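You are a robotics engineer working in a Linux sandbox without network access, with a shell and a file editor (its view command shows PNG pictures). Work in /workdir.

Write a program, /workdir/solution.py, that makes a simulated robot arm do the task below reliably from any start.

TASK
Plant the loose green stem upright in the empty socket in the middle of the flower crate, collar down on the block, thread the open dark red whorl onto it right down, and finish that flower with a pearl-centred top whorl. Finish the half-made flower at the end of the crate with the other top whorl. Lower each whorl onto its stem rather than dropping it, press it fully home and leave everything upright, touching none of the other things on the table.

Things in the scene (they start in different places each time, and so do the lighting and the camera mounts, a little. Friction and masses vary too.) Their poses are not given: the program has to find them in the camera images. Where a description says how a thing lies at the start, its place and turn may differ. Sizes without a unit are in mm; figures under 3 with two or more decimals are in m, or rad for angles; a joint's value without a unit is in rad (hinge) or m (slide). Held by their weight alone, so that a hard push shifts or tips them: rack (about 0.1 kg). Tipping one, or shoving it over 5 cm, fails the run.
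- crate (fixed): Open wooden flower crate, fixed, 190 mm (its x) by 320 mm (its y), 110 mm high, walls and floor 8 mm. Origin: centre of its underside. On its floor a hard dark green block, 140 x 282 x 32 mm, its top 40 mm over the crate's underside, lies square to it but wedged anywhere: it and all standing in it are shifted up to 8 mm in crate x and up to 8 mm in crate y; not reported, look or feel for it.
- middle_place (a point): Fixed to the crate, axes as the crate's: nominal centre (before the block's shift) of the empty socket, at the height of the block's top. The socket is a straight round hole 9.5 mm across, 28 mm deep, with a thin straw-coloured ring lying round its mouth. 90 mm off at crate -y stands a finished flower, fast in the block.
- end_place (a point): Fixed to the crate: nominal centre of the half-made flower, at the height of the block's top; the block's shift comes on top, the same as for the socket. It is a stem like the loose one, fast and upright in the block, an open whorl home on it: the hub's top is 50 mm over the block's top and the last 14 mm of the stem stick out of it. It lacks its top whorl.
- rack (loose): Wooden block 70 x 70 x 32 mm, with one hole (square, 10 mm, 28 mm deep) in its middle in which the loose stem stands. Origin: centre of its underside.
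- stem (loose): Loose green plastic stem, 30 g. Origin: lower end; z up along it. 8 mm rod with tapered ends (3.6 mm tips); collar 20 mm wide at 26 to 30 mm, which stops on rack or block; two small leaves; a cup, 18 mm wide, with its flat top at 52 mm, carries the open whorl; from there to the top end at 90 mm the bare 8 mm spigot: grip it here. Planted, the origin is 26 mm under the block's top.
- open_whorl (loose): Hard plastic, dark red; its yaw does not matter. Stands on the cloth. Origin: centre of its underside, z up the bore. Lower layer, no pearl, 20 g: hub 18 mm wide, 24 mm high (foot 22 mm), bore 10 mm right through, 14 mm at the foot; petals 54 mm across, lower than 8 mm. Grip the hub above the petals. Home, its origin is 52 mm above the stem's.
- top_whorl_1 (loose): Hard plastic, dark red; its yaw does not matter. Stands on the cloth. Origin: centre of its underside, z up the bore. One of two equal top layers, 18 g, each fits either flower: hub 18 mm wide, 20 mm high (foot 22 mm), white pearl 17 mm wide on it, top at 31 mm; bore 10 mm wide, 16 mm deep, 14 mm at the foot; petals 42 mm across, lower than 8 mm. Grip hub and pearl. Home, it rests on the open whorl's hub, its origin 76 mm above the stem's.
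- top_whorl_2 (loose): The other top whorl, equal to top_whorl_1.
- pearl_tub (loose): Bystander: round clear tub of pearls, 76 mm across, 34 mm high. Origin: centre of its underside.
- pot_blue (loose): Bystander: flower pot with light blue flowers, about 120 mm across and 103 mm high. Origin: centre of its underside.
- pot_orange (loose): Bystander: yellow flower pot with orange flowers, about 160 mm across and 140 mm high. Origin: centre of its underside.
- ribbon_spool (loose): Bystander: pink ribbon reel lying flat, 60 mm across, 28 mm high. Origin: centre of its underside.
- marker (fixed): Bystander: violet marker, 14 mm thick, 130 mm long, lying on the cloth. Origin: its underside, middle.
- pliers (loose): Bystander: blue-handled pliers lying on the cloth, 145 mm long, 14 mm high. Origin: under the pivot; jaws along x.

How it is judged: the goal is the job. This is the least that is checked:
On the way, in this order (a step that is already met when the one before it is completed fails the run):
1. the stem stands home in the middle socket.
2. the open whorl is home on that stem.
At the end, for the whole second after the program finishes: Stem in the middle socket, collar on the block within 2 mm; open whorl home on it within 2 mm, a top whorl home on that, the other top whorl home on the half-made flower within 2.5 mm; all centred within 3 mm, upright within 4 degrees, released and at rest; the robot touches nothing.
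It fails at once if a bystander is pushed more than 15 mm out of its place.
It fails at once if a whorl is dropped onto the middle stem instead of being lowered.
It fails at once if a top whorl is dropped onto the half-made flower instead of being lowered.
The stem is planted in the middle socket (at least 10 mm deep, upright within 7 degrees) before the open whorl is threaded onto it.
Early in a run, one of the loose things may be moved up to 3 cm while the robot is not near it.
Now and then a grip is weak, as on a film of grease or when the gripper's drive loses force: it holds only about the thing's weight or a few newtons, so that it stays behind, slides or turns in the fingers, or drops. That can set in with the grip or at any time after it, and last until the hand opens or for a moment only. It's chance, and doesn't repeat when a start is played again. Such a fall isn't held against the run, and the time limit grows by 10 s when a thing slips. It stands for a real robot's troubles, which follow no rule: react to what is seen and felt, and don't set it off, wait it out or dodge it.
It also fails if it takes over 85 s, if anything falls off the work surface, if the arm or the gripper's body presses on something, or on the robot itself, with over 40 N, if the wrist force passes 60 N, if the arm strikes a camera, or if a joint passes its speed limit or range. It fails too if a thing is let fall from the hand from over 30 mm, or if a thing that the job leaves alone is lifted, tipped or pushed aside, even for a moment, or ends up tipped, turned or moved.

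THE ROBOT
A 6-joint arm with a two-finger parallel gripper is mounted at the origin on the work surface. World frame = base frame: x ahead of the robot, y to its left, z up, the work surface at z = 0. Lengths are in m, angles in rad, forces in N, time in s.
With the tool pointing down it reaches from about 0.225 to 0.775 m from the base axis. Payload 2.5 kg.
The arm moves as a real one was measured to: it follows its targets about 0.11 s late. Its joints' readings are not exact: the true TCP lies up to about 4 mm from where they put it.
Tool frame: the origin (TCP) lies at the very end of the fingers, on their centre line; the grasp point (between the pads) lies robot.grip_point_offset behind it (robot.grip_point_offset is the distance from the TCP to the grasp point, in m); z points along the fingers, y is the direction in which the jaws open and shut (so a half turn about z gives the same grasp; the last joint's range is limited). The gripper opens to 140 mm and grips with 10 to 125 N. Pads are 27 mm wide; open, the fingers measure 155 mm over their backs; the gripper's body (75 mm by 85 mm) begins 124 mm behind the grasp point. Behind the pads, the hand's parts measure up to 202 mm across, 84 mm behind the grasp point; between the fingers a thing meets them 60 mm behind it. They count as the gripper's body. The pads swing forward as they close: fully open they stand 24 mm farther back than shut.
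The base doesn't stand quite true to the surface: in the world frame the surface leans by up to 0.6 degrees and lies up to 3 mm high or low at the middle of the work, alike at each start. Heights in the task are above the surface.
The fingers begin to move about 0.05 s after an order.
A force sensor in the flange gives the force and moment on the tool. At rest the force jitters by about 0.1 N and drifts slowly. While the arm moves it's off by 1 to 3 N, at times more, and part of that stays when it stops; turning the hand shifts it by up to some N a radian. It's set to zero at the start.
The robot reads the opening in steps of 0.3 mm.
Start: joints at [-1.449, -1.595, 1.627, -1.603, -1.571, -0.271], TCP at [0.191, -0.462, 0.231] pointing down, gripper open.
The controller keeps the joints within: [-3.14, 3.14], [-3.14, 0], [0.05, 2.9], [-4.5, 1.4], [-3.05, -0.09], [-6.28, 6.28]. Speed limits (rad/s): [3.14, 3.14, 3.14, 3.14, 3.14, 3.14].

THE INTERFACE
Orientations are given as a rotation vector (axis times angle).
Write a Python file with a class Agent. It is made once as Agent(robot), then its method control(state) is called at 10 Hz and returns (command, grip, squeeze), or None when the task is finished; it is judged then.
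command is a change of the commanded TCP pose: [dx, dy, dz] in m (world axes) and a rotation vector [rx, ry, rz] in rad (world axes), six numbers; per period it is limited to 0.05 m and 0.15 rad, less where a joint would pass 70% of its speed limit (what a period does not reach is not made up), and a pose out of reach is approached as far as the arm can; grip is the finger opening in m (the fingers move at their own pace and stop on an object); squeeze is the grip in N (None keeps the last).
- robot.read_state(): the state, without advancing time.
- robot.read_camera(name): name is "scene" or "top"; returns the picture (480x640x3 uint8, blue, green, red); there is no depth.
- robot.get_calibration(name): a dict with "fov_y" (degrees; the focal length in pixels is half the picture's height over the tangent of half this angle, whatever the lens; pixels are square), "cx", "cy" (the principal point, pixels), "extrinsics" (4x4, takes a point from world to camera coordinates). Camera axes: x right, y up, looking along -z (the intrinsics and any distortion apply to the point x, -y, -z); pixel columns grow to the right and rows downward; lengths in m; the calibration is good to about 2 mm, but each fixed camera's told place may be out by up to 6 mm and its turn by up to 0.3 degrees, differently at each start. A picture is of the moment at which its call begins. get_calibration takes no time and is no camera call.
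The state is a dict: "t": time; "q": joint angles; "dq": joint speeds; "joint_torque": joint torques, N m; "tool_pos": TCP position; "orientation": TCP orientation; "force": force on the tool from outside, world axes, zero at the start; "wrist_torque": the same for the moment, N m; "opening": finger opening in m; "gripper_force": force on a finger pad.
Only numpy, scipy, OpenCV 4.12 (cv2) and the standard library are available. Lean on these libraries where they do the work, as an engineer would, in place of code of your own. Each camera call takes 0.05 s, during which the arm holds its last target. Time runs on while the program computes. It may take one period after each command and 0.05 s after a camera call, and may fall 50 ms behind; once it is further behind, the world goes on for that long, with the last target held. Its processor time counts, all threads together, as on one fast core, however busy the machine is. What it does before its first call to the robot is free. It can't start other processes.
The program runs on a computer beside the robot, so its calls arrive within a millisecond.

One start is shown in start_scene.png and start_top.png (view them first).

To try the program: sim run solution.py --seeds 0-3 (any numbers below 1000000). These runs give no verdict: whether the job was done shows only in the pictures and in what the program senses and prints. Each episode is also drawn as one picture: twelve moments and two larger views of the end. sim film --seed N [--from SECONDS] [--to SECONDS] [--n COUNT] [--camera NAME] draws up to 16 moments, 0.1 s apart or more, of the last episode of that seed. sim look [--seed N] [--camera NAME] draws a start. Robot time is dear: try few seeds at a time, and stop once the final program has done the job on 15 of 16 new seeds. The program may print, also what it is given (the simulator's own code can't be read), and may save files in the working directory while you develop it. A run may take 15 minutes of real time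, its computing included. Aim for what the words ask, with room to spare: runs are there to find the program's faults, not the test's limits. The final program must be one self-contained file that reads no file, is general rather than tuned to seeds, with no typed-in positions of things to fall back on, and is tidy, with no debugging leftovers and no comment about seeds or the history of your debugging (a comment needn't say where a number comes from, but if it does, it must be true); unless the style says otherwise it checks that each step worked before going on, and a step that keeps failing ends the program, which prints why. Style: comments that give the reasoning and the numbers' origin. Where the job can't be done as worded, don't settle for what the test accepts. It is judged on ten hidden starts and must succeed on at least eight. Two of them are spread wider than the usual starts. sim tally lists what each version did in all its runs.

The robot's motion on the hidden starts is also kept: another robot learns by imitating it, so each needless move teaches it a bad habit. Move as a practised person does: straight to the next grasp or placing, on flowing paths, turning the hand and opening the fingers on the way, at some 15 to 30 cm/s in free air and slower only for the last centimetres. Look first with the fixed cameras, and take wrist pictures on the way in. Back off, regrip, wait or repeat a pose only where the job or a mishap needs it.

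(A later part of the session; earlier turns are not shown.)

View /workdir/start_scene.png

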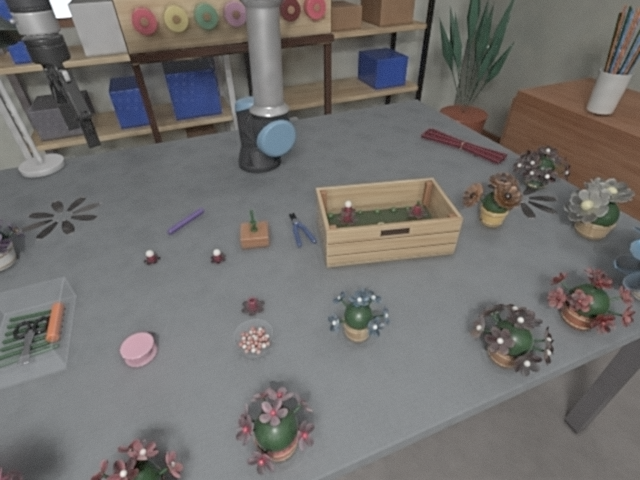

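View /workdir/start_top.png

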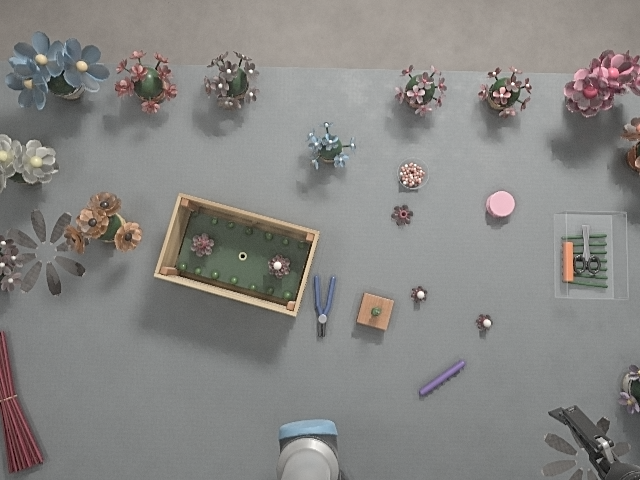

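```bash
cd /workdir; time sim run dev.py --seeds 0-3
```

```text
seed 0: ran (33.38 s, 0.13 s of it while the program computed)
  peaks (forces smoothed over 0.04 s; joint_speed as a share of its limit): {'wrist_N': 16.85, 'joint_speed': 0.2}
  printed:
    log 2194685
    home [-0.6 -0.2 -1.4] [-6.3 -1.1 14.7] 8.4
    home [ 0.3 -0.  -1.5] [-2.3 -0.  10.9] 16.4
    home [ 0.4 -0.1 -2.3] [-0.9 -1.2  9.6] 24.1
    home [ 0.3  0.  -1.3] [-4.  -1.2 12.5] 31.2
    fit [0.0, 2.6, -2.0, -2.6, -0.8, -3.1, -0.0, -2.7, -1.6, 1.0, -0.7, -7.8, 0.1, -0.9, -0.9] n [0, 24] 4
seed 1: ran (30.02 s, 0.12 s of it while the program computed)
  peaks (forces smoothed over 0.04 s; joint_speed as a share of its limit): {'wrist_N': 16.02, 'joint_speed': 0.22}
  printed:
    log 2194683
    home [-0.9 -0.4 -0.7] [-4.3  0.3 14. ] 7.9
    home [ 0.2 -0.  -0.7] [-2.1  0.8  8.4] 14.6
    home [ 0.5 -0.1 -0.4] [-0.1 -0.8 12.5] 20.8
    home [ 0.  -0.   0.1] [-1.3  0.8  6.4] 27.8
    fit [-5.1, -0.7, -4.7, 0.9, -2.9, 4.0, -0.6, 0.1, -2.2, -1.9, -1.2, 1.0, 0.1, 0.4, -1.7] n [0, 26] 4
seed 2: ran (35.31 s, 0.11 s of it while the program computed)
  peaks (forces smoothed over 0.04 s; joint_speed as a share of its limit): {'wrist_N': 20.95, 'joint_speed': 0.21}
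  printed:
    log 2194682
    home [-0.7 -1.3 -1.4] [-6.1 -0.8 18.4] 7.8
    11.4 s: open whorl: it slipped out of the fingers
    home [ 0.3 -0.1 -0.7] [-2.  -0.2 11.2] 17.9
    home [ 0.2 -0.1 -4.8] [-0.5 -0.6  6.2] 25.6
    home [ 0.2 -1.1 -0.9] [-1.3 -1.2  7.6] 33.1
    fit [0.9, 3.7, -1.6, -3.4, -0.2, -1.8, -6.2, 1.0, 0.9, 1.9, 1.0, -1.0, 0.3, 0.7, -0.5] n [0, 16] 3
seed 3: ran (36.78 s, 0.08 s of it while the program computed)
  peaks (forces smoothed over 0.04 s; joint_speed as a share of its limit): {'wrist_N': 10.23, 'joint_speed': 0.19}
  printed:
    log 2194735
    home [0. 0. 0.] [-0.7 -0.3  6.2] 8.5
    13.0 s: open whorl: it slipped out of the fingers
    home [0.3 0.  0.4] [-2.1  0.5  8.8] 20.5
    home [0.3 0.  0.3] [0.7 0.5 6.5] 28.2
    home [0.8 0.1 0.5] [-0.1 -0.3  8. ] 34.6
    fit [2.6, 1.2, -0.8, 0.9, 0.5, -4.9, 1.7, 1.0, -4.6, 0.3, -4.7, -1.4, 1.0, -0.1, -4.3] n [1, 27] 4
seed 0 drawn, picture: /workdir/pics/film_34_0.png
seed 1 drawn, picture: /workdir/pics/film_34_1.png
seed 2 drawn, picture: /workdir/pics/film_34_2.png
seed 3 drawn, picture: /workdir/pics/film_34_3.png
4 run

real	7m17.160s
user	0m0.067s
sys	0m0.036s
```

View /workdir/pics/film_34_2.png

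```bash
cd /workdir; cat > lg.py <<'E'
import pickle,sys,numpy as np
np.set_printoptions(precision=1,suppress=True,linewidth=220)
def load(i):
    f=open(f'd/r{i}.pkl','rb');cal=pickle.load(f);L=[]
    try:
        while 1:L.append(pickle.load(f))
    except EOFError: pass
    return cal,L
if __name__=='__main__':
    cal,L=load(sys.argv[1]);a,b=map(float,sys.argv[2:4])
    for st,p,g,cpu,pics in L:
        if a<=st['t']<=b: print('%.2f'%st['t'],st['tool_pos']*1e3,'next',p*1e3,'F',st['force'],'M',(st['wrist_torque']*100),'op %.1f/%.0f gf %.1f cpu %.0f'%(st['opening']*1e3,g*1e3,st['gripper_force'],cpu*1e3),[x[0] for x in pics])
E
python3 lg.py 2194682 0 26.2; python3 lg.py 2194735 11.5 14
```

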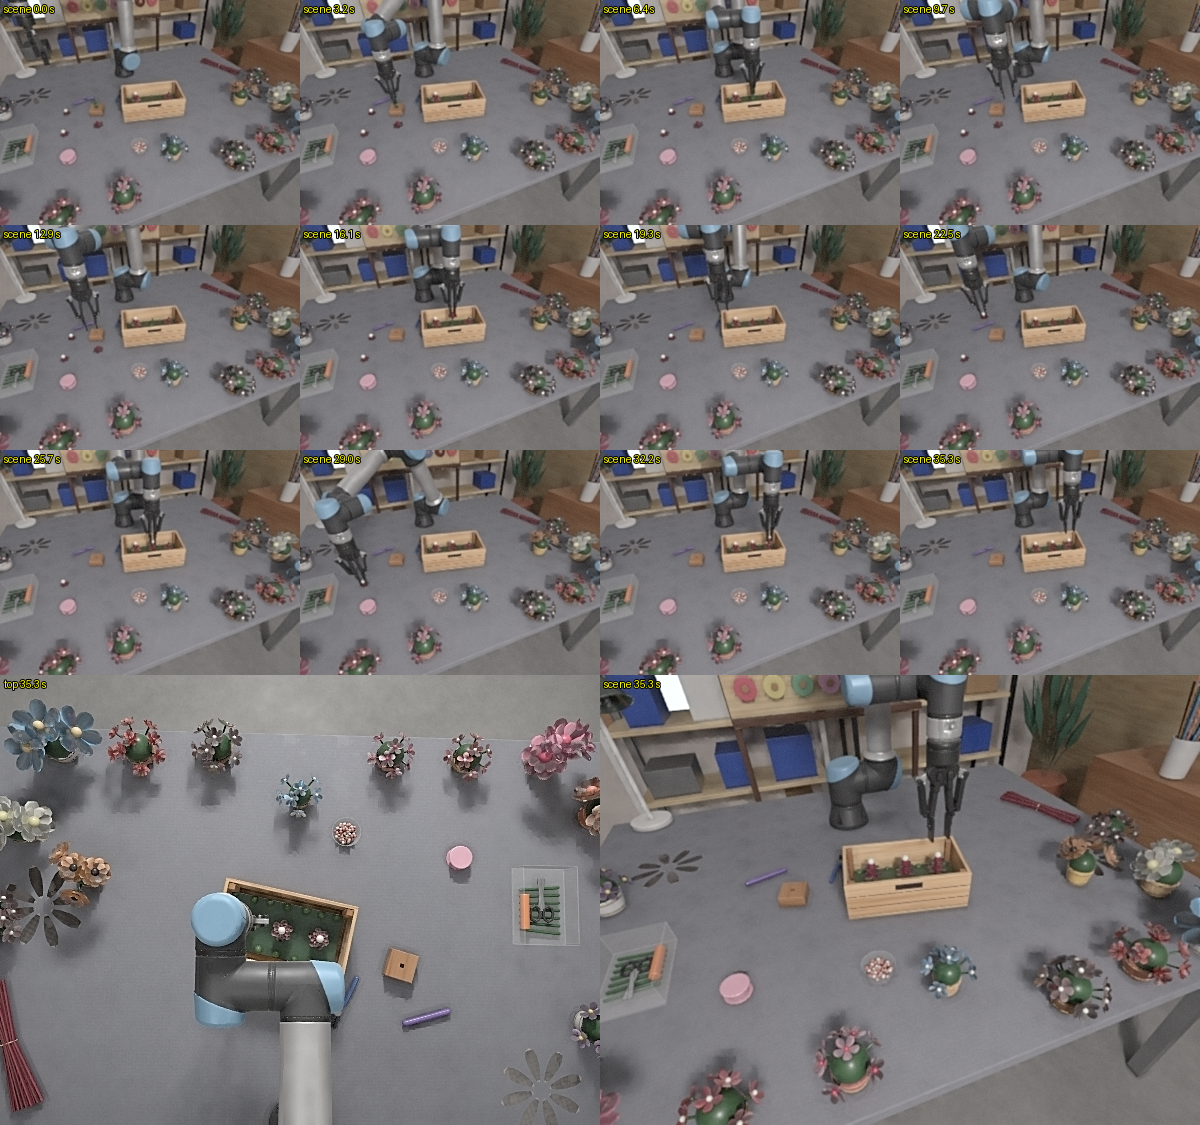

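```text
0.00 [ 191.4 -461.9  231.2] next [ 193.6 -459.7  230.5] F [0. 0. 0.] M [-0.   0.1  0.1] op 140.0/28 gf 0.0 cpu 807 ['top', 'scene']
0.31 [ 191.8 -461.5  231. ] next [ 200.  -453.3  228.3] F [-0.4 -0.1 -0.8] M [-5.   2.6 -0.3] op 130.2/28 gf 0.0 cpu 44 ['scene']
0.46 [ 194.7 -458.6  230. ] next [ 210.8 -442.6  224.7] F [-0.5 -0.7 -0.6] M [-9.   8.1 -0.7] op 92.5/28 gf 0.0 cpu 26 ['top']
0.61 [ 201.8 -451.7  227.7] next [ 225.8 -427.5  219.6] F [-0.8 -1.2 -0.7] M [-11.7  11.8  -0. ] op 55.3/28 gf 0.0 cpu 27 ['scene']
0.76 [ 213.1 -440.4  223.9] next [ 244.8 -408.6  213.2] F [-1.  -1.9  0.3] M [-15.1  16.   -0.3] op 28.1/28 gf 0.0 cpu 231 ['top']
0.91 [ 228.7 -425.   218.7] next [ 264.3 -389.1  206.6] F [ 0.1 -2.5  0.1] M [-18.9  18.2  -0.2] op 28.1/28 gf 0.0 cpu 42 ['scene']
1.06 [ 247.5 -406.2  212.4] next [ 283.8 -369.7  200. ] F [-1.8 -2.   1.3] M [-18.8  18.1   0. ] op 28.1/28 gf 0.0 cpu 262 ['top']
1.21 [ 267.  -386.8  205.8] next [ 302.4 -350.8  193.6] F [-2.6 -1.5  0.7] M [-18.3  16.4  -1.4] op 28.1/28 gf 0.0 cpu 175 ['scene']
1.36 [ 286.3 -367.4  199.2] next [ 321.6 -331.6  186.1] F [-1.5 -1.8 -1.3] M [-15.3  14.7   0.6] op 28.1/28 gf 0.0 cpu 102 ['top']
1.51 [ 305.1 -348.5  192.6] next [ 340.5 -312.5  177. ] F [-0.9 -1.1 -0.6] M [-17.1  15.2  -0.1] op 28.1/28 gf 0.0 cpu 67 ['scene']
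1.66 [ 324.2 -329.4  184.8] next [ 358.7 -294.3  165.6] F [-1.9 -1.3  0.1] M [-17.8  15.7  -1.4] op 28.1/28 gf 0.0 cpu 131 ['top']
1.81 [ 343.  -310.5  175.4] next [ 376.5 -276.9  151.1] F [-0.3 -0.4 -0.4] M [-15.4  13.8   0.1] op 28.1/28 gf 0.0 cpu 95 ['scene']
1.96 [ 361.2 -292.4  163.6] next [ 391.3 -262.4  131.8] F [-2.  -0.3  1.5] M [-15.5  14.6  -1.3] op 28.1/28 gf 0.0 cpu 62 ['scene']
2.11 [ 378.6 -275.6  148.3] next [ 399.2 -254.3  109.7] F [-0.6 -0.7  0.2] M [-13.4   9.   -0.9] op 28.1/28 gf 0.0 cpu 112 ['scene']
2.26 [ 392.1 -262.2  128.8] next [ 400.8 -252.6   90.5] F [-0.6  0.6  2.1] M [-5.8  1.5 -2.3] op 28.1/28 gf 0.0 cpu 138 ['scene']
2.41 [ 399.1 -254.7  107.4] next [ 400.7 -253.    77.3] F [-0.3  1.8  1.7] M [ 0.3 -3.4  0.6] op 28.1/28 gf 0.0 cpu 86 ['scene']
2.56 [ 400.7 -252.9   89.1] next [ 400.7 -253.    70.4] F [0.1 1.3 1.2] M [-0.3 -1.8 -0. ] op 28.1/28 gf 0.0 cpu 1 []
2.66 [ 400.7 -252.9   78.5] next [ 400.7 -253.    66.4] F [-0.9  1.3 -0.7] M [-1.6  0.5 -1.3] op 28.1/28 gf 0.0 cpu 0 []
2.76 [ 400.6 -252.9   71.1] next [ 400.7 -253.    64.4] F [ 0.5  2.2 -0.7] M [-1.2  1.   0.1] op 28.1/28 gf 0.0 cpu 0 []
2.86 [ 400.7 -253.    66.9] next [ 400.7 -253.    64.4] F [-0.5  1.3 -0.7] M [-2.2 -0.2 -0.9] op 28.1/28 gf 0.0 cpu 0 []
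2.96 [ 400.7 -252.9   64.8] next [ 400.7 -253.    64.4] F [-0.4  1.3 -0.7] M [-0.4  0.7 -1.4] op 28.1/0 gf 0.0 cpu 0 []
3.06 [ 400.7 -253.    64.4] next [ 400.7 -253.    64.4] F [-0.4  0.9 -0.2] M [-0.   0.2 -0.5] op 18.0/0 gf 0.0 cpu 0 []
3.16 [ 400.8 -253.    64.4] next [ 400.7 -253.    64.4] F [-0.2  1.4  1. ] M [6.2 7.2 0.9] op 6.4/0 gf 21.1 cpu 0 []
3.26 [ 400.8 -253.    64.4] next [ 400.7 -253.    67.8] F [-0.   1.2  0.7] M [ 6.7  7.6 -0. ] op 6.4/0 gf 21.1 cpu 2 []
3.36 [ 400.7 -252.9   65. ] next [ 400.7 -253.    77.6] F [ 0.2  1.  -0.8] M [-1.2  1.3 -0. ] op 6.4/0 gf 20.9 cpu 0 []
3.46 [ 400.6 -252.8   69. ] next [ 400.7 -253.    94.1] F [ 0.3  1.2 -1.5] M [0.1 1.7 0.2] op 6.4/0 gf 20.9 cpu 0 []
3.56 [ 400.6 -252.8   78.8] next [ 401.2 -251.4  117.1] F [ 0.5  1.8 -1.8] M [0.4 1.3 0.2] op 6.4/0 gf 20.9 cpu 0 []
3.66 [ 400.8 -252.6   95.1] next [ 403.5 -243.2  144.2] F [-0.9  0.3 -2.4] M [-1.1  1.1 -1. ] op 6.4/0 gf 20.9 cpu 44 ['scene']
3.81 [ 401.6 -249.9  120.6] next [ 408.2 -226.7  167.4] F [-1.2  1.7 -1.9] M [-11.    5.3  -1.1] op 6.4/0 gf 20.9 cpu 63 ['scene']
3.96 [ 404.4 -240.5  146.8] next [ 414.6 -203.8  184.1] F [-0.3 -0.2 -2.2] M [-17.9   8.2  -1.2] op 6.4/0 gf 20.9 cpu 74 ['scene']
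4.11 [ 409.4 -223.4  169. ] next [ 421.9 -177.5  194.7] F [-0.9 -0.9 -1.1] M [-25.2   9.5   0.6] op 6.4/0 gf 20.9 cpu 68 ['scene']
4.26 [ 415.9 -200.2  185. ] next [ 429.6 -150.   200.7] F [ 1.1 -1.2 -1. ] M [-25.8   8.6   0.3] op 6.4/0 gf 20.9 cpu 50 ['scene']
4.41 [ 423.3 -174.   195.1] next [ 437.5 -122.   203.5] F [-1.2 -0.7 -0.8] M [-26.8   8.6   0.1] op 6.4/0 gf 20.9 cpu 48 ['scene']
4.56 [ 431.  -146.4  200.8] next [445.4 -93.9 204.1] F [ 0.3 -0.3 -0.7] M [-27.8   8.2   1. ] op 6.4/0 gf 20.9 cpu 43 ['scene']
4.71 [ 438.8 -118.5  203.4] next [453.3 -65.8 204.1] F [-0.1 -1.9  0.7] M [-24.9   8.6   0.5] op 6.4/0 gf 20.9 cpu 47 ['scene']
4.86 [446.7 -90.3 204. ] next [461.2 -37.6 204.1] F [ 0.5 -1.  -1.4] M [-26.8   8.3   0.1] op 6.4/0 gf 20.9 cpu 44 ['scene']
5.01 [454.6 -62.2 204. ] next [468.9  -9.6 204.3] F [-0.5 -1.4 -2.1] M [-25.7   8.1  -0.5] op 6.4/0 gf 20.9 cpu 75 ['scene']
5.16 [462.4 -34.1 204.1] next [475.8  15.  200.5] F [-1.  -1.4 -0.2] M [-28.5   7.9   0.2] op 6.4/0 gf 20.9 cpu 58 ['scene']
5.31 [470.   -6.7 203.6] next [480.8  32.1 188.6] F [-0.7  0.3 -1.5] M [-20.7   6.6  -0.1] op 6.4/0 gf 20.9 cpu 70 ['scene']
5.46 [476.6  16.5 198.5] next [484.2  43.8 167.9] F [-0.7 -0.4  0.3] M [-11.1   3.3  -0.3] op 6.4/0 gf 20.9 cpu 58 ['scene']
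5.61 [481.5  33.1 185.4] next [485.7  48.9 142.8] F [-0.5  1.   1.9] M [-9.   1.3 -0.3] op 6.4/0 gf 20.9 cpu 61 ['scene']
5.76 [484.7  43.9 164.4] next [486.   49.8 123.4] F [0.6 0.3 2.6] M [-2.5 -1.8 -0.7] op 6.4/0 gf 20.9 cpu 51 ['scene']
5.91 [485.8  48.7 140.6] next [486.   49.8 110.6] F [0.2 0.6 1.5] M [-1.1 -1.8 -0.2] op 6.4/0 gf 20.9 cpu 35 ['scene']
6.06 [485.9  49.7 122.1] next [486.   49.8 104.3] F [-0.4  0.9  1.2] M [-1.4  0.2 -0. ] op 6.4/0 gf 20.9 cpu 36 ['scene']
6.21 [485.9  49.8 110.2] next [486.   49.8 102.3] F [-0.1  1.  -0.1] M [-2.4  0.5 -0.7] op 6.4/0 gf 20.9 cpu 0 []
6.31 [485.8  49.8 105.1] next [486.   49.8 100.3] F [ 0.3  0.7 -1.2] M [-1.   3.2  1.3] op 6.4/0 gf 20.9 cpu 0 []
6.41 [485.9  49.8 102.4] next [486.   49.8  98.3] F [-0.1  0.6 -0.7] M [-1.4  2.1 -0.7] op 6.4/0 gf 20.9 cpu 2 []
6.51 [485.9  49.8 100.3] next [486.   49.8  96.3] F [-0.8  0.7 -0.1] M [-1.7  1.2 -1.4] op 6.4/0 gf 20.9 cpu 0 []
6.61 [485.9  49.8  98.3] next [486.   49.8  94.3] F [-0.6  0.9 -0.9] M [-2.   0.  -1.1] op 6.4/0 gf 20.9 cpu 0 []
6.71 [485.9  49.8  96.3] next [486.   49.8  92.3] F [ 0.4  0.9 -0.8] M [-4.4  2.7 -0.7] op 6.4/0 gf 20.9 cpu 0 []
6.81 [485.9  49.7  94.4] next [486.   49.8  88.3] F [-0.  -0.5  1.6] M [-55.9  40.7  -0.2] op 6.4/0 gf 21.1 cpu 0 []
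6.91 [485.9  49.4  92. ] next [485.8  49.7  84.3] F [-2.2 -1.1  0.9] M [-100.4   76.    -1.3] op 6.8/0 gf 21.1 cpu 0 []
7.01 [485.7  49.3  88.2] next [485.6  49.5  80.3] F [-1.9 -2.1  1.3] M [-124.5   81.6   -1.9] op 6.8/0 gf 21.2 cpu 0 []
7.11 [485.6  49.2  84.3] next [485.5  49.3  76.3] F [-2.2 -2.   1.2] M [-120.6   80.8   -1.8] op 6.8/0 gf 21.2 cpu 0 []
7.21 [485.4  49.   80.3] next [485.3  49.1  74.3] F [-2.6 -1.4  1.2] M [-115.1   76.7   -3.9] op 6.8/0 gf 21.2 cpu 0 []
7.31 [485.2  48.9  76.7] next [485.1  49.   73.3] F [-2.  -1.5  0.8] M [-103.6   62.    -2.7] op 6.8/0 gf 21.1 cpu 0 []
7.41 [485.   48.8  74.5] next [485.   48.9  72.3] F [-1.7 -0.6  0.5] M [-89.   49.1  -1.8] op 6.8/0 gf 21.1 cpu 0 []
7.51 [485.   48.7  73.3] next [485.   48.9  71.3] F [-1.3 -0.5 -0.3] M [-77.3  41.2  -2.6] op 6.8/0 gf 21.0 cpu 1 []
7.61 [484.9  48.7  72.3] next [484.9  48.9  70.3] F [-0.9 -0.4  0.8] M [-70.4  36.6  -0.6] op 6.4/0 gf 21.0 cpu 0 []
7.71 [484.9  48.7  71.3] next [484.9  48.8  69.3] F [-1.4 -0.6 -0.4] M [-66.6  34.4  -1.6] op 6.4/0 gf 21.0 cpu 0 []
7.81 [485.3  48.5  71. ] next [484.9  48.8  71. ] F [-5.7 -0.1 17.3] M [-48.2 180.5  -1.3] op 6.8/0 gf 22.5 cpu 2 []
7.91 [485.4  48.5  71. ] next [484.9  48.8  71. ] F [-5.8  0.1 16.1] M [-44.7 186.6  -0.7] op 6.8/28 gf 22.5 cpu 0 []
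8.01 [485.   48.8  71. ] next [484.9  48.8  71. ] F [-0.   1.1  0.2] M [-0.1  1.5  0. ] op 16.6/28 gf 0.0 cpu 0 []
8.11 [484.9  48.8  71. ] next [484.9  48.8  74.5] F [0.  1.1 0.2] M [-1.8  1.4 -0.6] op 28.1/38 gf 0.0 cpu 14 []
8.21 [484.8  48.8  71.6] next [484.9  48.8  84.6] F [-0.3  1.1 -0.7] M [-1.4  1.4  0.5] op 36.6/38 gf 0.0 cpu 0 []
8.31 [484.7  48.9  75.7] next [484.9  48.8 101.5] F [-0.3  1.7 -2. ] M [-0.5  2.   0. ] op 38.0/38 gf 0.0 cpu 0 []
8.41 [484.7  48.9  85.8] next [484.9  48.8 124.1] F [ 0.8  1.  -1.2] M [-1.5  2.6  0. ] op 38.0/38 gf 0.0 cpu 0 []
8.51 [484.8  48.8 102.4] next [485.2  45.1 141.8] F [-0.3  0.8 -1.6] M [-0.9  0.8 -0.9] op 38.0/38 gf 0.0 cpu 0 []
8.61 [485.3  48.  122.9] next [486.5  32.4 153.4] F [ 0.3  1.  -0.8] M [4.8 1.7 0.3] op 38.0/38 gf 0.0 cpu 1 []
8.71 [485.8  43.2 140.3] next [488.7   9.9 159.4] F [ 0.1  1.9 -1.1] M [13.7  1.  -1. ] op 38.0/38 gf 0.0 cpu 0 []
8.81 [487.1  30.3 152.1] next [491.5 -18.9 160. ] F [0.2 1.3 1.2] M [14.8  2.7  0.2] op 38.0/38 gf 0.0 cpu 0 []
8.91 [489.4   8.7 158.2] next [494.4 -48.3 160. ] F [-0.8  1.9  0.7] M [11.   1.6 -0.4] op 38.0/38 gf 0.0 cpu 70 ['top']
9.06 [492.2 -22.6 159.9] next [497.3 -77.7 160. ] F [-0.1  2.5  0.8] M [21.1  3.1 -0.8] op 38.0/38 gf 0.0 cpu 0 []
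9.16 [494.9 -48.4 160.1] next [ 500.2 -107.1  160. ] F [ 0.3  0.4 -1.2] M [ 3.4  1.  -0.1] op 38.0/38 gf 0.0 cpu 0 []
9.26 [497.7 -77.3 160.1] next [ 503.1 -136.5  158.8] F [ 0.4  1.8 -1.2] M [-0.2  1.4 -0.1] op 38.0/38 gf 0.0 cpu 0 []
9.36 [ 500.6 -106.6  159.9] next [ 506.  -165.6  154.7] F [0.4 2.  1.5] M [-3.   0.8 -1.3] op 38.0/38 gf 0.0 cpu 0 []
9.46 [ 503.6 -136.   158.4] next [ 508.7 -193.9  146.7] F [1.1 1.4 1.2] M [-2.5 -0.3 -0.9] op 38.0/38 gf 0.0 cpu 191 ['top', 'scene']
9.66 [ 506.7 -170.6  153.3] next [ 511.3 -219.9  133.1] F [0.9 3.1 1.2] M [30.9  4.4  0.2] op 38.0/38 gf 0.0 cpu 0 []
9.76 [ 509.3 -193.8  145.8] next [ 513.4 -241.4  113.1] F [-0.8  0.9  0. ] M [ 0.8  0.6 -1.2] op 38.0/38 gf 0.0 cpu 0 []
9.86 [ 511.8 -218.8  132.1] next [ 514.8 -255.7   87.4] F [0.7 0.8 0.1] M [-8.7 -1.3 -0.2] op 38.0/38 gf 0.0 cpu 0 []
9.96 [ 513.8 -239.8  112.2] next [ 515.5 -262.3   60.8] F [ 0.  -1.3  1.1] M [-13.8  -1.6  -0.7] op 38.0/38 gf 0.0 cpu 0 []
10.06 [ 515.  -254.1   87.4] next [ 515.6 -263.8   39.9] F [0.1 0.  1.9] M [-15.6  -0.5  -1.3] op 38.0/38 gf 0.0 cpu 0 []
10.16 [ 515.4 -261.2   62. ] next [ 515.6 -263.8   25.8] F [-0.3  1.  -0.1] M [-12.8   0.3  -1. ] op 38.0/38 gf 0.0 cpu 0 []
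10.26 [ 515.5 -263.3   41.4] next [ 515.6 -263.8   18.5] F [-0.3 -0.1 -0.4] M [-3.6  0.8 -0.3] op 38.0/38 gf 0.0 cpu 0 []
10.36 [ 515.4 -263.6   27.3] next [ 515.6 -263.8   14.5] F [ 0.1  0.2 -0.5] M [-0.2  1.3 -1.3] op 38.0/38 gf 0.0 cpu 0 []
10.46 [ 515.4 -263.7   19.3] next [ 515.6 -263.8   12.5] F [-0.2  1.  -0.2] M [-1.8  0.5 -1.2] op 38.0/38 gf 0.0 cpu 0 []
10.56 [ 515.5 -263.8   15. ] next [ 515.6 -263.8   12.5] F [-0.2  0.9 -0.1] M [-0.7  0.8 -0.8] op 38.0/38 gf 0.0 cpu 0 []
10.66 [ 515.5 -263.7   12.9] next [ 515.6 -263.8   12.5] F [ 0.5  1.5 -0.4] M [-1.7  1.6 -0. ] op 38.0/0 gf 0.0 cpu 0 []
10.76 [ 515.6 -263.8   12.5] next [ 515.6 -263.8   12.5] F [ 0.2  1.6 -0. ] M [-1.3  1.1 -0.3] op 28.1/0 gf 0.0 cpu 0 []
10.86 [ 515.6 -263.8   12.5] next [ 515.6 -263.8   12.5] F [0.1 1.3 1.1] M [-0.5  2.5  0.1] op 16.3/0 gf 20.1 cpu 0 []
10.96 [ 515.6 -263.8   12.5] next [ 515.6 -263.8   15.8] F [0.4 0.8 0.6] M [-1.   1.6 -0.3] op 16.3/0 gf 20.1 cpu 0 []
11.06 [ 515.5 -263.7   13.1] next [ 515.6 -263.8   25.5] F [ 0.2  1.  -0.6] M [-0.6  0.9 -0.6] op 16.3/0 gf 11.7 cpu 0 []
11.16 [ 515.4 -263.7   17. ] next [ 515.6 -263.7   41.9] F [ 0.1  1.7 -0.8] M [-1.8  2.4  0.6] op 17.3/0 gf 0.7 cpu 0 []
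11.26 [ 515.4 -263.6   26.7] next [ 515.4 -261.5   64.7] F [ 0.4  1.3 -1.3] M [-0.9  1.5  0.7] op 16.9/0 gf 0.0 cpu 0 []
11.36 [ 515.5 -263.2   42.9] next [ 515.4 -261.5   64.7] F [-0.9  0.1 -2.1] M [-3.4  0.1 -0.4] op 0.3/38 gf 0.0 cpu 0 []
11.46 [ 516.  -262.4   60.3] next [ 515.4 -261.5   64.7] F [-0.2  1.4  2.4] M [ 0.1 -1.8 -1.7] op 9.8/38 gf 0.0 cpu 0 []
11.56 [ 515.7 -261.8   64.3] next [ 515.4 -261.5   64.7] F [-0.1  1.  -0.3] M [ 1.3  2.2 -0.3] op 34.9/38 gf 0.0 cpu 0 []
11.66 [ 515.5 -261.6   64.7] next [ 515.4 -261.5   67.8] F [-0.3  1.1 -0.5] M [-0.2 -0.   0.2] op 38.0/38 gf 0.0 cpu 12 []
11.76 [ 515.3 -261.5   65.2] next [ 515.4 -261.5   77. ] F [ 0.5  1.4 -0.7] M [-1.   0.9 -0. ] op 38.0/38 gf 0.0 cpu 215 ['top', 'scene']
11.96 [ 515.2 -261.4   69.4] next [ 515.4 -261.5   92.4] F [ 0.2  1.3 -0.6] M [-0.4  2.  -0.2] op 38.0/38 gf 0.0 cpu 242 ['top', 'scene']
12.16 [ 515.2 -261.4   79.7] next [ 515.4 -261.5  114. ] F [-0.2  1.8 -2.5] M [-0.1  2.6 -0.7] op 38.0/38 gf 0.0 cpu 0 []
12.26 [ 515.2 -261.4   93.5] next [ 515.4 -261.6  134.9] F [ 0.4  0.2 -1.8] M [ 0.7  0.6 -0.9] op 38.0/38 gf 0.0 cpu 0 []
12.36 [ 515.5 -261.6  113.7] next [ 515.4 -261.8  149.7] F [0.1 2.2 0.2] M [-2.6  0.8  0.7] op 38.0/38 gf 0.0 cpu 0 []
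12.46 [ 515.7 -261.8  133.5] next [ 515.5 -262.2  158.2] F [0.4 0.3 0.8] M [-2.3  0.6 -0.9] op 38.0/38 gf 0.0 cpu 1 []
12.56 [ 515.7 -262.   148.3] next [ 515.5 -263.   157.2] F [-0.1  1.   0.5] M [-0.4  1.2 -1.4] op 38.0/38 gf 0.0 cpu 0 []
12.66 [ 515.8 -262.5  156.3] next [ 515.6 -263.3  147.7] F [-0.   0.5  1.6] M [-0.4  0.8  0.6] op 38.0/38 gf 0.0 cpu 0 []
12.76 [ 515.8 -263.1  155.5] next [ 515.6 -263.5  132. ] F [-0.3  0.6  1.6] M [-1.3  0.9 -0.5] op 38.0/38 gf 0.0 cpu 0 []
12.86 [ 515.8 -263.5  146.6] next [ 515.6 -263.7  110.2] F [-0.1  2.   1.5] M [-2.5 -0.6 -0.8] op 38.0/38 gf 0.0 cpu 0 []
12.96 [ 515.9 -263.8  130.9] next [ 515.6 -263.8   82.8] F [0.9 0.9 1.3] M [-4.3  0.5  0.1] op 38.0/38 gf 0.0 cpu 0 []
13.06 [ 516.1 -264.   109.3] next [ 515.6 -263.8   57.5] F [0.6 0.7 1.2] M [-2.   0.7 -0.4] op 38.0/38 gf 0.0 cpu 1 []
13.16 [ 515.9 -264.    83.4] next [ 515.6 -263.8   38.3] F [1.  0.8 0.2] M [-2.2  0.6 -0.7] op 38.0/38 gf 0.0 cpu 0 []
13.26 [ 515.7 -263.9   58.9] next [ 515.6 -263.8   25.3] F [-0.3  3.5  0.1] M [-2.1 -0.2 -1.8] op 38.0/38 gf 0.0 cpu 1 []
13.36 [ 515.5 -263.8   39.7] next [ 515.6 -263.8   18.5] F [ 0.   1.3 -1.1] M [-0.9  2.  -0.2] op 38.0/38 gf 0.0 cpu 0 []
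13.46 [ 515.4 -263.7   26.7] next [ 515.6 -263.8   14.5] F [-0.3  0.7 -0.1] M [-0.2  2.3 -0.9] op 38.0/38 gf 0.0 cpu 2 []
13.56 [ 515.5 -263.7   19.2] next [ 515.6 -263.8   12.5] F [-0.3  1.4 -0.3] M [-1.5  0.8 -1.4] op 38.0/38 gf 0.0 cpu 0 []
13.66 [ 515.5 -263.8   14.9] next [ 515.6 -263.8   12.5] F [ 0.8  1.6 -0.2] M [-1.6  2.6  1.5] op 38.0/38 gf 0.0 cpu 0 []
13.76 [ 515.5 -263.7   12.9] next [ 515.6 -263.8   12.5] F [ 0.5  1.  -0.7] M [-1.   1.5  0.3] op 38.0/0 gf 0.0 cpu 0 []
13.86 [ 515.6 -263.8   12.5] next [ 515.6 -263.8   12.5] F [ 0.7  0.8 -0.6] M [-1.4  0.8  0.1] op 28.1/0 gf 0.0 cpu 0 []
13.96 [ 515.6 -263.8   12.5] next [ 515.6 -263.8   12.5] F [0.7 1.7 0.2] M [2.4 3.8 0.4] op 15.6/0 gf 21.2 cpu 0 []
14.06 [ 515.6 -263.8   12.5] next [ 515.6 -263.8   15.8] F [0.6 0.9 0.2] M [3.2 3.6 1.1] op 15.6/0 gf 21.1 cpu 2 []
14.16 [ 515.5 -263.7   13.1] next [ 515.6 -263.8   25.5] F [ 1.3  1.  -0.6] M [-0.7  3.   0.4] op 15.6/0 gf 21.1 cpu 1 []
14.26 [ 515.4 -263.7   17. ] next [ 515.6 -263.7   41.9] F [ 0.1  1.3 -1.6] M [0.2 1.6 0.8] op 15.6/0 gf 21.1 cpu 0 []
14.36 [ 515.4 -263.6   26.7] next [ 515.4 -261.5   64.7] F [-0.   0.5 -1.5] M [ 1.5  1.7 -0.2] op 15.6/0 gf 21.1 cpu 0 []
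< truncated lines 124-136 >
...F [0.6 2.  0. ] M [9.1 2.3 0.2] op 15.6/0 gf 21.1 cpu 0 []
15.76 [488.2  29.9 154.3] next [486.   49.8 140.5] F [-0.1  3.4  0.8] M [11.7  2.4 -1. ] op 15.6/0 gf 21.1 cpu 0 []
15.86 [486.8  43.3 148.8] next [486.   49.8 128.5] F [-0.1  2.2  1.3] M [13.7  2.3 -0.2] op 15.6/0 gf 21.1 cpu 0 []
15.96 [486.3  48.6 140. ] next [486.   49.8 122.3] F [1.  1.7 1.4] M [ 5.9  1.1 -0.3] op 15.6/0 gf 21.1 cpu 0 []
16.06 [485.9  49.7 129.7] next [486.   49.8 120.3] F [-0.2  1.6 -0.1] M [-1.1  2.3 -0.4] op 15.6/0 gf 21.1 cpu 0 []
16.16 [485.8  49.8 123.3] next [486.   49.8 118.3] F [-0.4  1.1 -0.9] M [-1.   2.3  0.2] op 15.6/0 gf 21.1 cpu 1 []
16.26 [485.9  49.8 120.4] next [486.   49.8 116.3] F [ 0.3  0.8 -0.7] M [-2.   1.9  0.1] op 15.6/0 gf 21.1 cpu 0 []
16.36 [485.9  49.8 118.3] next [486.   49.8 114.3] F [ 0.3  1.1 -0.1] M [-1.6  0.2 -0.4] op 15.6/0 gf 21.1 cpu 0 []
16.46 [486.   49.8 116.3] next [486.   49.8 112.3] F [-0.   1.4 -0.6] M [-2.   1.2  0.5] op 15.6/0 gf 21.1 cpu 0 []
16.56 [486.   49.8 114.3] next [486.   49.8 110.3] F [0.2 1.  0.2] M [-2.3  1.2  0.6] op 15.6/0 gf 21.1 cpu 0 []
16.66 [486.   49.8 112.3] next [486.   49.8 106.3] F [ 0.4  1.4 -0.3] M [-2.6  0.8 -0.3] op 15.6/0 gf 21.1 cpu 0 []
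16.76 [486.   49.8 110. ] next [486.   49.8 102.3] F [-0.8  0.2  0.1] M [-1.   1.2 -1.9] op 15.6/0 gf 21.1 cpu 0 []
16.86 [486.   49.8 106.3] next [486.   49.8  98.3] F [-0.5  0.4  0. ] M [-3.  -0.3 -0. ] op 15.6/0 gf 21.1 cpu 0 []
16.96 [486.   49.8 102.3] next [486.   49.8  94.3] F [ 0.1  1.2 -0. ] M [-4.  -1.1  0.3] op 15.6/0 gf 21.1 cpu 0 []
17.06 [486.   49.8  98.4] next [486.   49.8  90.3] F [ 0.3  1.2 -0.2] M [-4.1 -0.9 -0.7] op 15.6/0 gf 21.1 cpu 0 []
17.16 [486.   49.8  94.4] next [486.   49.8  86.3] F [-1.   1.   0.1] M [-2.9 -0.5 -0.4] op 15.6/0 gf 21.1 cpu 0 []
17.26 [486.   49.8  90.4] next [486.   49.8  82.3] F [-0.1  1.2 -0.2] M [-3.4 -1.8 -0.7] op 15.6/0 gf 21.1 cpu 0 []
17.36 [486.   49.8  86.4] next [486.   49.8  80.3] F [-0.5  1.7  0.4] M [-4.8 -0.9 -1. ] op 15.6/0 gf 21.1 cpu 0 []
17.46 [486.   49.8  82.8] next [486.   49.8  79.3] F [ 0.1  1.2 -1.5] M [-4.   0.7 -0.1] op 15.6/0 gf 21.1 cpu 0 []
17.56 [485.9  49.8  80.6] next [486.   49.8  78.3] F [ 0.2  1.1 -0.2] M [-4.4  1.  -0.2] op 15.6/0 gf 21.1 cpu 0 []
17.66 [485.9  49.8  79.3] next [486.   49.8  77.3] F [-0.1  0.7 -0.4] M [-5.3  0.3 -0.6] op 15.6/0 gf 21.1 cpu 0 []
17.76 [486.   49.8  78.3] next [486.   49.8  76.3] F [ 0.3  1.  -0.2] M [-5.7  1.6 -0.2] op 15.6/0 gf 21.1 cpu 0 []
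17.86 [486.2  49.7  77.7] next [486.   49.8  77.7] F [-2.4  0.9 10.2] M [-10.   64.9  -1.4] op 15.6/0 gf 21.9 cpu 0 []
17.96 [486.5  49.6  77.6] next [486.   49.8  77.7] F [-2.6  0.8 10.8] M [-8.3 76.9 -1.2] op 15.6/38 gf 22.0 cpu 0 []
18.06 [486.1  49.7  77.7] next [486.   49.8  77.7] F [-0.3  1.2  0.1] M [-1.5  2.7  0.6] op 25.4/38 gf 0.0 cpu 0 []
18.16 [486.   49.8  77.7] next [486.   49.8  81.1] F [0.3 1.1 0.5] M [-3.7  1.7 -0.7] op 38.0/38 gf 0.0 cpu 9 []
18.26 [485.9  49.8  78.3] next [486.   49.8  91.5] F [0.5 1.5 0.6] M [-3.4  1.7 -0.7] op 38.0/38 gf 0.0 cpu 6 []
18.36 [485.8  49.8  82.4] next [486.   49.8 108.6] F [-0.2  1.3 -0.4] M [-2.3  1.6 -0.8] op 38.0/38 gf 0.0 cpu 0 []
18.46 [485.8  49.8  92.7] next [485.9  49.5 130.3] F [ 0.2  1.8 -0.9] M [-1.3  1.5 -0.6] op 38.0/38 gf 0.0 cpu 2 []
18.56 [486.   49.7 109.4] next [484.1  43.2 146.1] F [-0.2  2.2 -1.4] M [-2.8  0.9  0.1] op 38.0/38 gf 0.0 cpu 0 []
18.66 [485.9  48.2 129. ] next [479.7  27.6 156.1] F [0.7 1.1 0.9] M [ 7.9 -2.1  1.2] op 38.0/38 gf 0.0 cpu 0 []
18.76 [484.   41.2 144.7] next [472.8   3.  159.9] F [0.2 3.3 0.2] M [13.8 -3.6 -1.4] op 38.0/38 gf 0.0 cpu 0 []
18.86 [479.6  25.6 154.7] next [464.8 -25.6 160. ] F [0.8 3.3 0.4] M [13.  -4.6 -1. ] op 38.0/38 gf 0.0 cpu 1 []
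18.96 [473.1   2.  159. ] next [456.7 -54.2 160. ] F [0.4 3.5 0.4] M [ 4.9 -1.8 -1.2] op 38.0/38 gf 0.0 cpu 0 []
19.06 [465.3 -25.6 159.9] next [448.6 -82.9 160. ] F [-0.8  1.6 -0.2] M [-0.1  0.9 -0.2] op 38.0/38 gf 0.0 cpu 0 []
19.16 [457.3 -54.1 160. ] next [ 440.6 -111.5  160. ] F [-0.8  2.2  0.9] M [-3.7  0.6 -1.2] op 38.0/38 gf 0.0 cpu 0 []
19.26 [449.2 -82.7 160.1] next [ 432.5 -140.1  160. ] F [-0.8  0.4  0.4] M [-3.2 -0.1 -0.9] op 38.0/38 gf 0.0 cpu 0 []
19.36 [ 441.2 -111.3  160. ] next [ 424.4 -168.8  160. ] F [-0.2  1.7 -1.3] M [-1.   0.9 -0.3] op 38.0/38 gf 0.0 cpu 0 []
19.46 [ 433.1 -139.9  160. ] next [ 416.4 -197.4  159.9] F [ 0.5  1.8 -1.1] M [-1.2  1.2  0.7] op 38.0/38 gf 0.0 cpu 0 []
19.56 [ 425.  -168.5  160. ] next [ 411.  -218.5  158.9] F [ 0.6  1.7 -0.9] M [-2.   0.3 -0.7] op 38.0/38 gf 0.0 cpu 112 ['top', 'scene']
19.76 [ 415.6 -200.9  159.6] next [ 405.6 -239.5  156.7] F [0.7 2.5 0.5] M [21.7 -3.6  1.1] op 38.0/38 gf 0.0 cpu 0 []
19.86 [ 411.2 -218.7  158.7] next [ 399.  -263.7  152.9] F [-0.9  1.2 -1. ] M [ 3.6 -1.8 -0.4] op 38.0/38 gf 0.0 cpu 0 []
19.96 [ 405.8 -240.   156.5] next [ 391.7 -290.2  147.1] F [ 0.1  2.9 -1.2] M [ 4.1 -1.3  0.1] op 38.0/38 gf 0.0 cpu 0 []
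20.06 [ 399.4 -264.   152.6] next [ 384.5 -316.   138.6] F [-0.4  1.7  0.8] M [ 3.7 -1.5  0.1] op 38.0/38 gf 0.0 cpu 0 []
20.16 [ 392.3 -289.9  146.7] next [ 377.7 -340.6  126.5] F [0.1 1.7 0.7] M [-1.6 -0.7 -2. ] op 38.0/38 gf 0.0 cpu 130 ['top', 'scene']
20.36 [ 383.6 -320.5  136.5] next [ 371.6 -362.6  109.4] F [0.3 2.8 0.6] M [28.3 -9.1 -0.8] op 38.0/38 gf 0.0 cpu 0 []
20.46 [ 378.3 -340.7  125.7] next [ 366.9 -379.6   86.4] F [-0.1  2.6  1.7] M [-0.4 -0.7 -1.2] op 38.0/38 gf 0.0 cpu 0 []
20.56 [ 372.5 -361.7  108.5] next [ 364.4 -388.5   60.6] F [-0.   1.6  0.9] M [-9.3  2.7 -0.2] op 38.0/38 gf 0.0 cpu 0 []
20.66 [ 367.8 -378.1   86.1] next [ 363.9 -390.6   39.6] F [0.2 1.2 1.3] M [-15.5   4.   -0.4] op 38.0/38 gf 0.0 cpu 1 []
20.76 [ 365.  -387.1   61.7] next [ 363.8 -390.7   25.4] F [0.2 1.6 0.6] M [-14.2   3.5   0.1] op 38.0/38 gf 0.0 cpu 0 []
20.86 [ 364.  -390.    41.1] next [ 363.8 -390.7   17.9] F [-0.4 -0.2 -1.3] M [-4.6  2.6 -0.5] op 38.0/38 gf 0.0 cpu 0 []
20.96 [ 363.7 -390.4   26.9] next [ 363.8 -390.7   13.9] F [ 0.7  0.4 -0.6] M [-1.5  1.6 -0.4] op 38.0/38 gf 0.0 cpu 0 []
21.06 [ 363.7 -390.5   18.8] next [ 363.8 -390.7   11.9] F [ 0.   2.4 -0.4] M [-1.3  0.2 -0.6] op 38.0/38 gf 0.0 cpu 0 []
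21.16 [ 363.8 -390.6   14.4] next [ 363.8 -390.7   11.9] F [-0.5  1.1 -0.6] M [-0.8  1.1 -0. ] op 38.0/38 gf 0.0 cpu 0 []
21.26 [ 363.8 -390.6   12.3] next [ 363.8 -390.7   11.9] F [-0.7  1.4 -0. ] M [-0.3  1.1 -0.7] op 38.0/0 gf 0.0 cpu 0 []
21.36 [ 363.8 -390.6   11.9] next [ 363.8 -390.7   11.9] F [-0.6  1.2  0.4] M [-1.   0.1 -0.6] op 28.1/0 gf 0.0 cpu 1 []
21.46 [ 363.9 -390.7   11.9] next [ 363.8 -390.7   11.9] F [-0.2  1.3  0.6] M [ 0.7  1.  -0.8] op 15.9/0 gf 20.0 cpu 0 []
21.56 [ 363.9 -390.7   11.9] next [ 363.8 -390.7   15.4] F [-0.5  1.3  0.5] M [1.7 0.6 0.4] op 15.9/0 gf 20.0 cpu 3 []
21.66 [ 363.8 -390.6   12.6] next [ 363.8 -390.7   25.6] F [-0.3  1.1 -0.2] M [-1.3  1.  -1.1] op 15.9/0 gf 19.5 cpu 0 []
21.76 [ 363.7 -390.5   16.6] next [ 363.9 -390.5   42.7] F [ 0.   0.9 -1.4] M [ 0.5  0.7 -1.1] op 16.9/0 gf 9.4 cpu 0 []
21.86 [ 363.7 -390.4   26.8] next [ 364.9 -386.9   66.3] F [ 0.6 -0.2 -1.3] M [ 1.6 -0.2  0. ] op 16.9/0 gf 9.3 cpu 0 []
21.96 [ 364.  -389.7   43.7] next [ 368.2 -375.    92.6] F [-0.2 -0.6 -1.3] M [-4.9  2.7  0.1] op 16.9/0 gf 9.2 cpu 0 []
22.06 [ 365.4 -385.4   66.5] next [ 373.6 -355.4  114.1] F [ 1.6 -0.6 -0.7] M [-12.3   3.8  -0.2] op 16.9/0 gf 9.2 cpu 0 []
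22.16 [ 368.9 -373.8   91.4] next [ 380.3 -331.2  129.7] F [-1.5 -0.9  1.1] M [-14.8   2.9  -0.7] op 16.9/0 gf 9.2 cpu 0 []
22.26 [ 374.3 -354.9  112.6] next [ 387.7 -304.6  140.5] F [-0.2 -1.4  0.3] M [-10.    2.9   0.4] op 16.9/0 gf 9.2 cpu 0 []
22.36 [ 380.9 -331.2  128.5] next [ 395.4 -277.   147.9] F [0.3 0.7 0.4] M [-4.4  1.5 -0.8] op 16.9/0 gf 9.2 cpu 0 []
22.46 [ 388.2 -304.9  139.7] next [ 403.2 -248.8  152.8] F [-0.6 -0.2  0.3] M [-2.4  0.2 -1.1] op 16.9/0 gf 9.2 cpu 0 []
22.56 [ 395.9 -277.3  147.4] next [ 411.1 -220.4  155.7] F [ 0.2 -0.  -0.3] M [-1.  -0.2 -0.7] op 16.9/0 gf 9.2 cpu 0 []
22.66 [ 403.7 -249.2  152.4] next [ 419.  -191.8  157.2] F [-0.2  0.1 -0.2] M [-1.8  0.8 -0.4] op 16.9/0 gf 9.2 cpu 0 []
22.76 [ 411.5 -220.8  155.4] next [ 426.9 -163.3  157.5] F [-1.5 -0.2  0.1] M [ 0.2 -0.8 -1.7] op 16.9/0 gf 9.2 cpu 0 []
22.86 [ 419.4 -192.3  157. ] next [ 434.8 -134.7  157.5] F [-0.8  1.1 -0.3] M [-1.   1.5  0.4] op 16.9/0 gf 9.2 cpu 0 []
22.96 [ 427.3 -163.8  157.5] next [ 442.7 -106.1  157.5] F [-2.2  1.9 -1.8] M [-1.4 -0.  -0.7] op 16.9/0 gf 9.2 cpu 1 []
23.06 [ 435.2 -135.2  157.5] next [450.7 -77.6 157.5] F [-0.4  0.7 -0.7] M [-1.4 -0.1 -0. ] op 16.9/0 gf 9.2 cpu 0 []
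23.16 [ 443.1 -106.6  157.5] next [458.6 -49.  157.5] F [0.2 0.5 0.6] M [-1.5  0.3  0.5] op 16.9/0 gf 9.2 cpu 1 []
23.26 [451.  -78.1 157.5] next [466.5 -20.4 157.5] F [-0.3  0.6 -1.3] M [-1.9  0.8 -0.6] op 16.9/0 gf 9.2 cpu 0 []
23.36 [458.9 -49.5 157.5] next [474.2   7.5 157.2] F [0.3 2.  0.1] M [-2.1  0.4 -1.6] op 16.9/0 gf 9.2 cpu 0 []
23.46 [466.8 -21.1 157.5] next [480.4  29.7 154.8] F [0.  1.  0.7] M [-1.7 -0.1 -0.5] op 16.9/0 gf 9.2 cpu 0 []
23.56 [474.2   5.8 156.8] next [484.5  44.6 149.7] F [1.2 1.3 0. ] M [ 6.3 -2.  -1.9] op 16.9/0 gf 9.2 cpu 2 []
23.66 [480.2  27.7 154.3] next [486.   49.8 140.7] F [ 0.5  1.5 -0.4] M [10.9 -2.1 -1. ] op 16.9/0 gf 9.2 cpu 1 []
23.76 [484.1  42.2 149. ] next [486.   49.8 128.3] F [-0.2  2.6  0.8] M [14.2 -4.9 -2. ] op 16.9/0 gf 9.2 cpu 1 []
23.86 [485.8  48.4 140. ] next [486.   49.8 121.8] F [1.1 1.6 1.4] M [ 6.3 -2.   0.5] op 16.9/0 gf 9.2 cpu 0 []
23.96 [485.8  49.7 129.4] next [486.   49.8 119.8] F [-0.3  1.1 -0.7] M [-0.8  0.4 -0.7] op 16.9/0 gf 9.2 cpu 1 []
24.06 [485.8  49.8 122.8] next [486.   49.8 117.8] F [-0.1  0.9 -0.1] M [-1.5  2.3 -0.9] op 16.9/0 gf 9.2 cpu 0 []
24.16 [485.9  49.8 119.9] next [486.   49.8 115.8] F [0.2 1.3 0.2] M [-2.5  1.  -0.7] op 16.9/0 gf 9.2 cpu 0 []
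24.26 [485.9  49.8 117.8] next [486.   49.8 113.8] F [ 0.4  1.  -0.1] M [-2.7  1.1  0.2] op 16.9/0 gf 9.2 cpu 0 []
24.36 [486.   49.8 115.8] next [486.   49.8 111.8] F [-0.   0.9  0.2] M [-1.6  1.6  0.1] op 16.9/0 gf 9.2 cpu 1 []
24.46 [486.   49.8 113.8] next [486.   49.8 109.8] F [0.3 0.9 0.3] M [-2.   0.6 -0.5] op 16.9/0 gf 9.2 cpu 0 []
24.56 [486.   49.8 111.8] next [486.   49.8 105.8] F [0.5 0.5 0.6] M [-3.4  1.6  0.4] op 16.9/0 gf 9.2 cpu 0 []
24.66 [486.   49.8 109.5] next [486.   49.8 103.8] F [0.2 0.4 0.8] M [-2.4  1.6  0.3] op 16.9/0 gf 9.2 cpu 0 []
24.76 [485.9  49.8 106.2] next [486.   49.8 102.8] F [-0.6  1.2 -0.4] M [-2.   1.6 -1.5] op 16.9/0 gf 9.2 cpu 0 []
24.86 [485.9  49.8 104. ] next [486.   49.8 101.8] F [-0.3  0.6  0.5] M [-4.9  2.4  0.1] op 16.9/0 gf 9.3 cpu 0 []
24.96 [485.9  49.8 102.8] next [486.   49.8 100.8] F [0.3 0.8 0.1] M [-5.5  3.2 -0.2] op 16.9/0 gf 9.3 cpu 0 []
25.06 [485.9  49.8 101.8] next [486.   49.8  99.8] F [-0.2  0.7 -0.2] M [-4.9  3.3 -0.3] op 16.9/0 gf 9.3 cpu 0 []
25.16 [485.9  49.8 100.8] next [486.   49.8  98.8] F [ 0.2  0.9 -0.3] M [-4.   2.6  0.8] op 16.9/0 gf 9.3 cpu 0 []
25.26 [486.   49.8  99.9] next [486.   49.8  97.8] F [0.4 0.9 0.2] M [-6.   1.9  1.3] op 16.9/0 gf 6.2 cpu 0 []
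25.36 [486.   49.8  98.9] next [486.   49.8  96.8] F [-0.4  0.9 -0. ] M [-5.9  1.4  0.5] op 16.9/0 gf 6.1 cpu 0 []
25.46 [486.   49.7  97.9] next [486.   49.8  95.8] F [-0.5  0.9  0.8] M [-8.1  0.9 -0.9] op 16.6/0 gf 9.0 cpu 0 []
25.56 [486.1  49.7  97. ] next [486.   49.8  97. ] F [-0.7  0.3  6.2] M [-12.4  11.9  -1.4] op 15.6/0 gf 23.9 cpu 0 []
25.66 [486.4  49.7  96.8] next [486.   49.8  97. ] F [-1.   0.7  7.5] M [-9.2 22.7 -1.7] op 15.6/38 gf 24.0 cpu 0 []
25.76 [486.1  49.8  97. ] next [486.   49.8  97. ] F [-0.1  0.9  0.3] M [-2.1  1.7 -1.1] op 25.8/38 gf 0.0 cpu 0 []
25.86 [486.   49.8  97. ] next [486.   49.8 100.5] F [-0.   0.8  0.1] M [-2.5  1.8 -0.5] op 38.0/38 gf 0.0 cpu 18 []
25.96 [485.9  49.8  97.7] next [486.   49.8 110.7] F [-0.   0.8  0.2] M [-2.2  1.3 -0.1] op 38.0/38 gf 0.0 cpu 0 []
26.06 [485.7  49.8 101.8] next [486.   49.7 127.8] F [-0.5  1.7 -1.3] M [-0.3  1.4  0.2] op 38.0/38 gf 0.0 cpu 0 []
26.16 [485.8  49.8 112. ] next [486.4  44.3 144.4] F [-0.7  0.6 -1.9] M [-0.8  1.   0.3] op 38.0/38 gf 0.0 cpu 0 []
11.53 [ 523.3 -395.   130.8] next [ 516.  -442.8  106.9] F [-1.7  3.2  1. ] M [33.6 -3.7 -0.1] op 38.0/38 gf 0.0 cpu 0 []
11.63 [ 520.3 -417.5  121.4] next [ 512.8 -463.7   86.8] F [-1.2 -0.7  0.7] M [ 2.7  1.9 -1.4] op 38.0/38 gf 0.0 cpu 0 []
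11.73 [ 516.6 -441.8  106.3] next [ 511.  -475.7   63.2] F [-0.6  0.1 -0.9] M [-6.4  2.7  0.8] op 38.0/38 gf 0.0 cpu 0 []
11.83 [ 513.4 -461.9   86.4] next [ 510.6 -478.9   42.6] F [-1.4 -0.8 -1.1] M [-15.2   5.1   0.8] op 38.0/38 gf 0.0 cpu 0 []
11.93 [ 511.3 -473.8   63.9] next [ 510.6 -478.9   28.5] F [ 0.6 -0.4 -0.3] M [-14.9   4.1   0.6] op 38.0/38 gf 0.0 cpu 0 []
12.03 [ 510.5 -478.    43.9] next [ 510.6 -478.9   21.1] F [-1.2 -0.6 -1.8] M [-6.8  4.2 -0.4] op 38.0/38 gf 0.0 cpu 0 []
12.13 [ 510.4 -478.6   29.9] next [ 510.6 -478.9   17.1] F [-0.4  0.3 -1.3] M [-0.1  3.5 -0.3] op 38.0/38 gf 0.0 cpu 0 []
12.23 [ 510.4 -478.7   21.8] next [ 510.6 -478.9   15.1] F [-1.5 -0.9 -0.6] M [-0.4  3.1  0.9] op 38.0/38 gf 0.0 cpu 0 []
12.33 [ 510.5 -478.8   17.5] next [ 510.6 -478.9   15.1] F [-0.9 -0.6 -0.8] M [-0.1  1.7 -0.4] op 38.0/38 gf 0.0 cpu 0 []
12.43 [ 510.5 -478.8   15.5] next [ 510.6 -478.9   15.1] F [-1.4 -0.3 -0.7] M [-0.9  2.7 -1.6] op 38.0/0 gf 0.0 cpu 0 []
12.53 [ 510.5 -478.9   15.1] next [ 510.6 -478.9   15.1] F [-1.7  0.  -0.5] M [-0.2  2.7 -1. ] op 28.1/0 gf 0.0 cpu 0 []
12.63 [ 510.6 -478.9   15.1] next [ 510.6 -478.9   15.1] F [-1.6 -0.  -0.1] M [-0.4  3.3  0.1] op 15.9/0 gf 20.0 cpu 0 []
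12.73 [ 510.6 -478.9   15.1] next [ 510.6 -478.9   18.7] F [-1.7 -0.3 -0.2] M [-0.3  4.2 -1.2] op 15.9/0 gf 20.0 cpu 4 []
12.83 [ 510.5 -478.8   15.7] next [ 510.6 -478.9   28.4] F [-1.7 -0.4 -1.3] M [0.3 3.1 0.6] op 16.6/0 gf 9.1 cpu 0 []
12.93 [ 510.4 -478.7   19.7] next [ 510.6 -478.7   45. ] F [-0.7  0.6 -2.5] M [-1.1  4.1 -0.3] op 16.9/0 gf 1.3 cpu 0 []
13.03 [ 510.4 -478.7   29.5] next [ 510.6 -478.7   45. ] F [-1.  -0.  -1.8] M [0.3 3.6 1. ] op 9.8/38 gf 0.0 cpu 0 []
13.13 [ 510.9 -479.1   41.9] next [ 510.6 -478.7   45. ] F [-1.3 -0.7  1.5] M [-2.3  1.  -0.6] op 10.2/38 gf 0.0 cpu 0 []
13.23 [ 510.8 -478.9   44.8] next [ 510.6 -478.7   45. ] F [-1.3 -0.5 -0.9] M [-0.5  3.2 -0.6] op 35.3/38 gf 0.0 cpu 0 []
13.33 [ 510.6 -478.8   45. ] next [ 510.6 -478.7   48.3] F [-1.6 -0.2 -1.2] M [ 0.4  3.8 -1. ] op 38.0/38 gf 0.0 cpu 14 []
13.43 [ 510.5 -478.7   45.6] next [ 510.6 -478.7   58.3] F [-0.8 -0.4 -1.5] M [-0.6  2.9 -0.2] op 38.0/38 gf 0.0 cpu 121 ['top', 'scene']
13.63 [ 510.5 -478.5   50.1] next [ 510.6 -478.7   75. ] F [-0.9  0.4 -2.4] M [1.4 3.2 0.2] op 38.0/38 gf 0.0 cpu 335 ['top', 'scene']
13.83 [ 510.4 -478.5   61.1] next [ 510.6 -478.7   98.3] F [-0.6 -0.2 -2.6] M [0.9 3.8 0.9] op 38.0/38 gf 0.0 cpu 0 []
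13.93 [ 510.4 -478.5   76.1] next [ 510.6 -478.7  123.7] F [-2.   0.2 -1.9] M [0.3 2.6 0.3] op 38.0/38 gf 0.0 cpu 0 []
```

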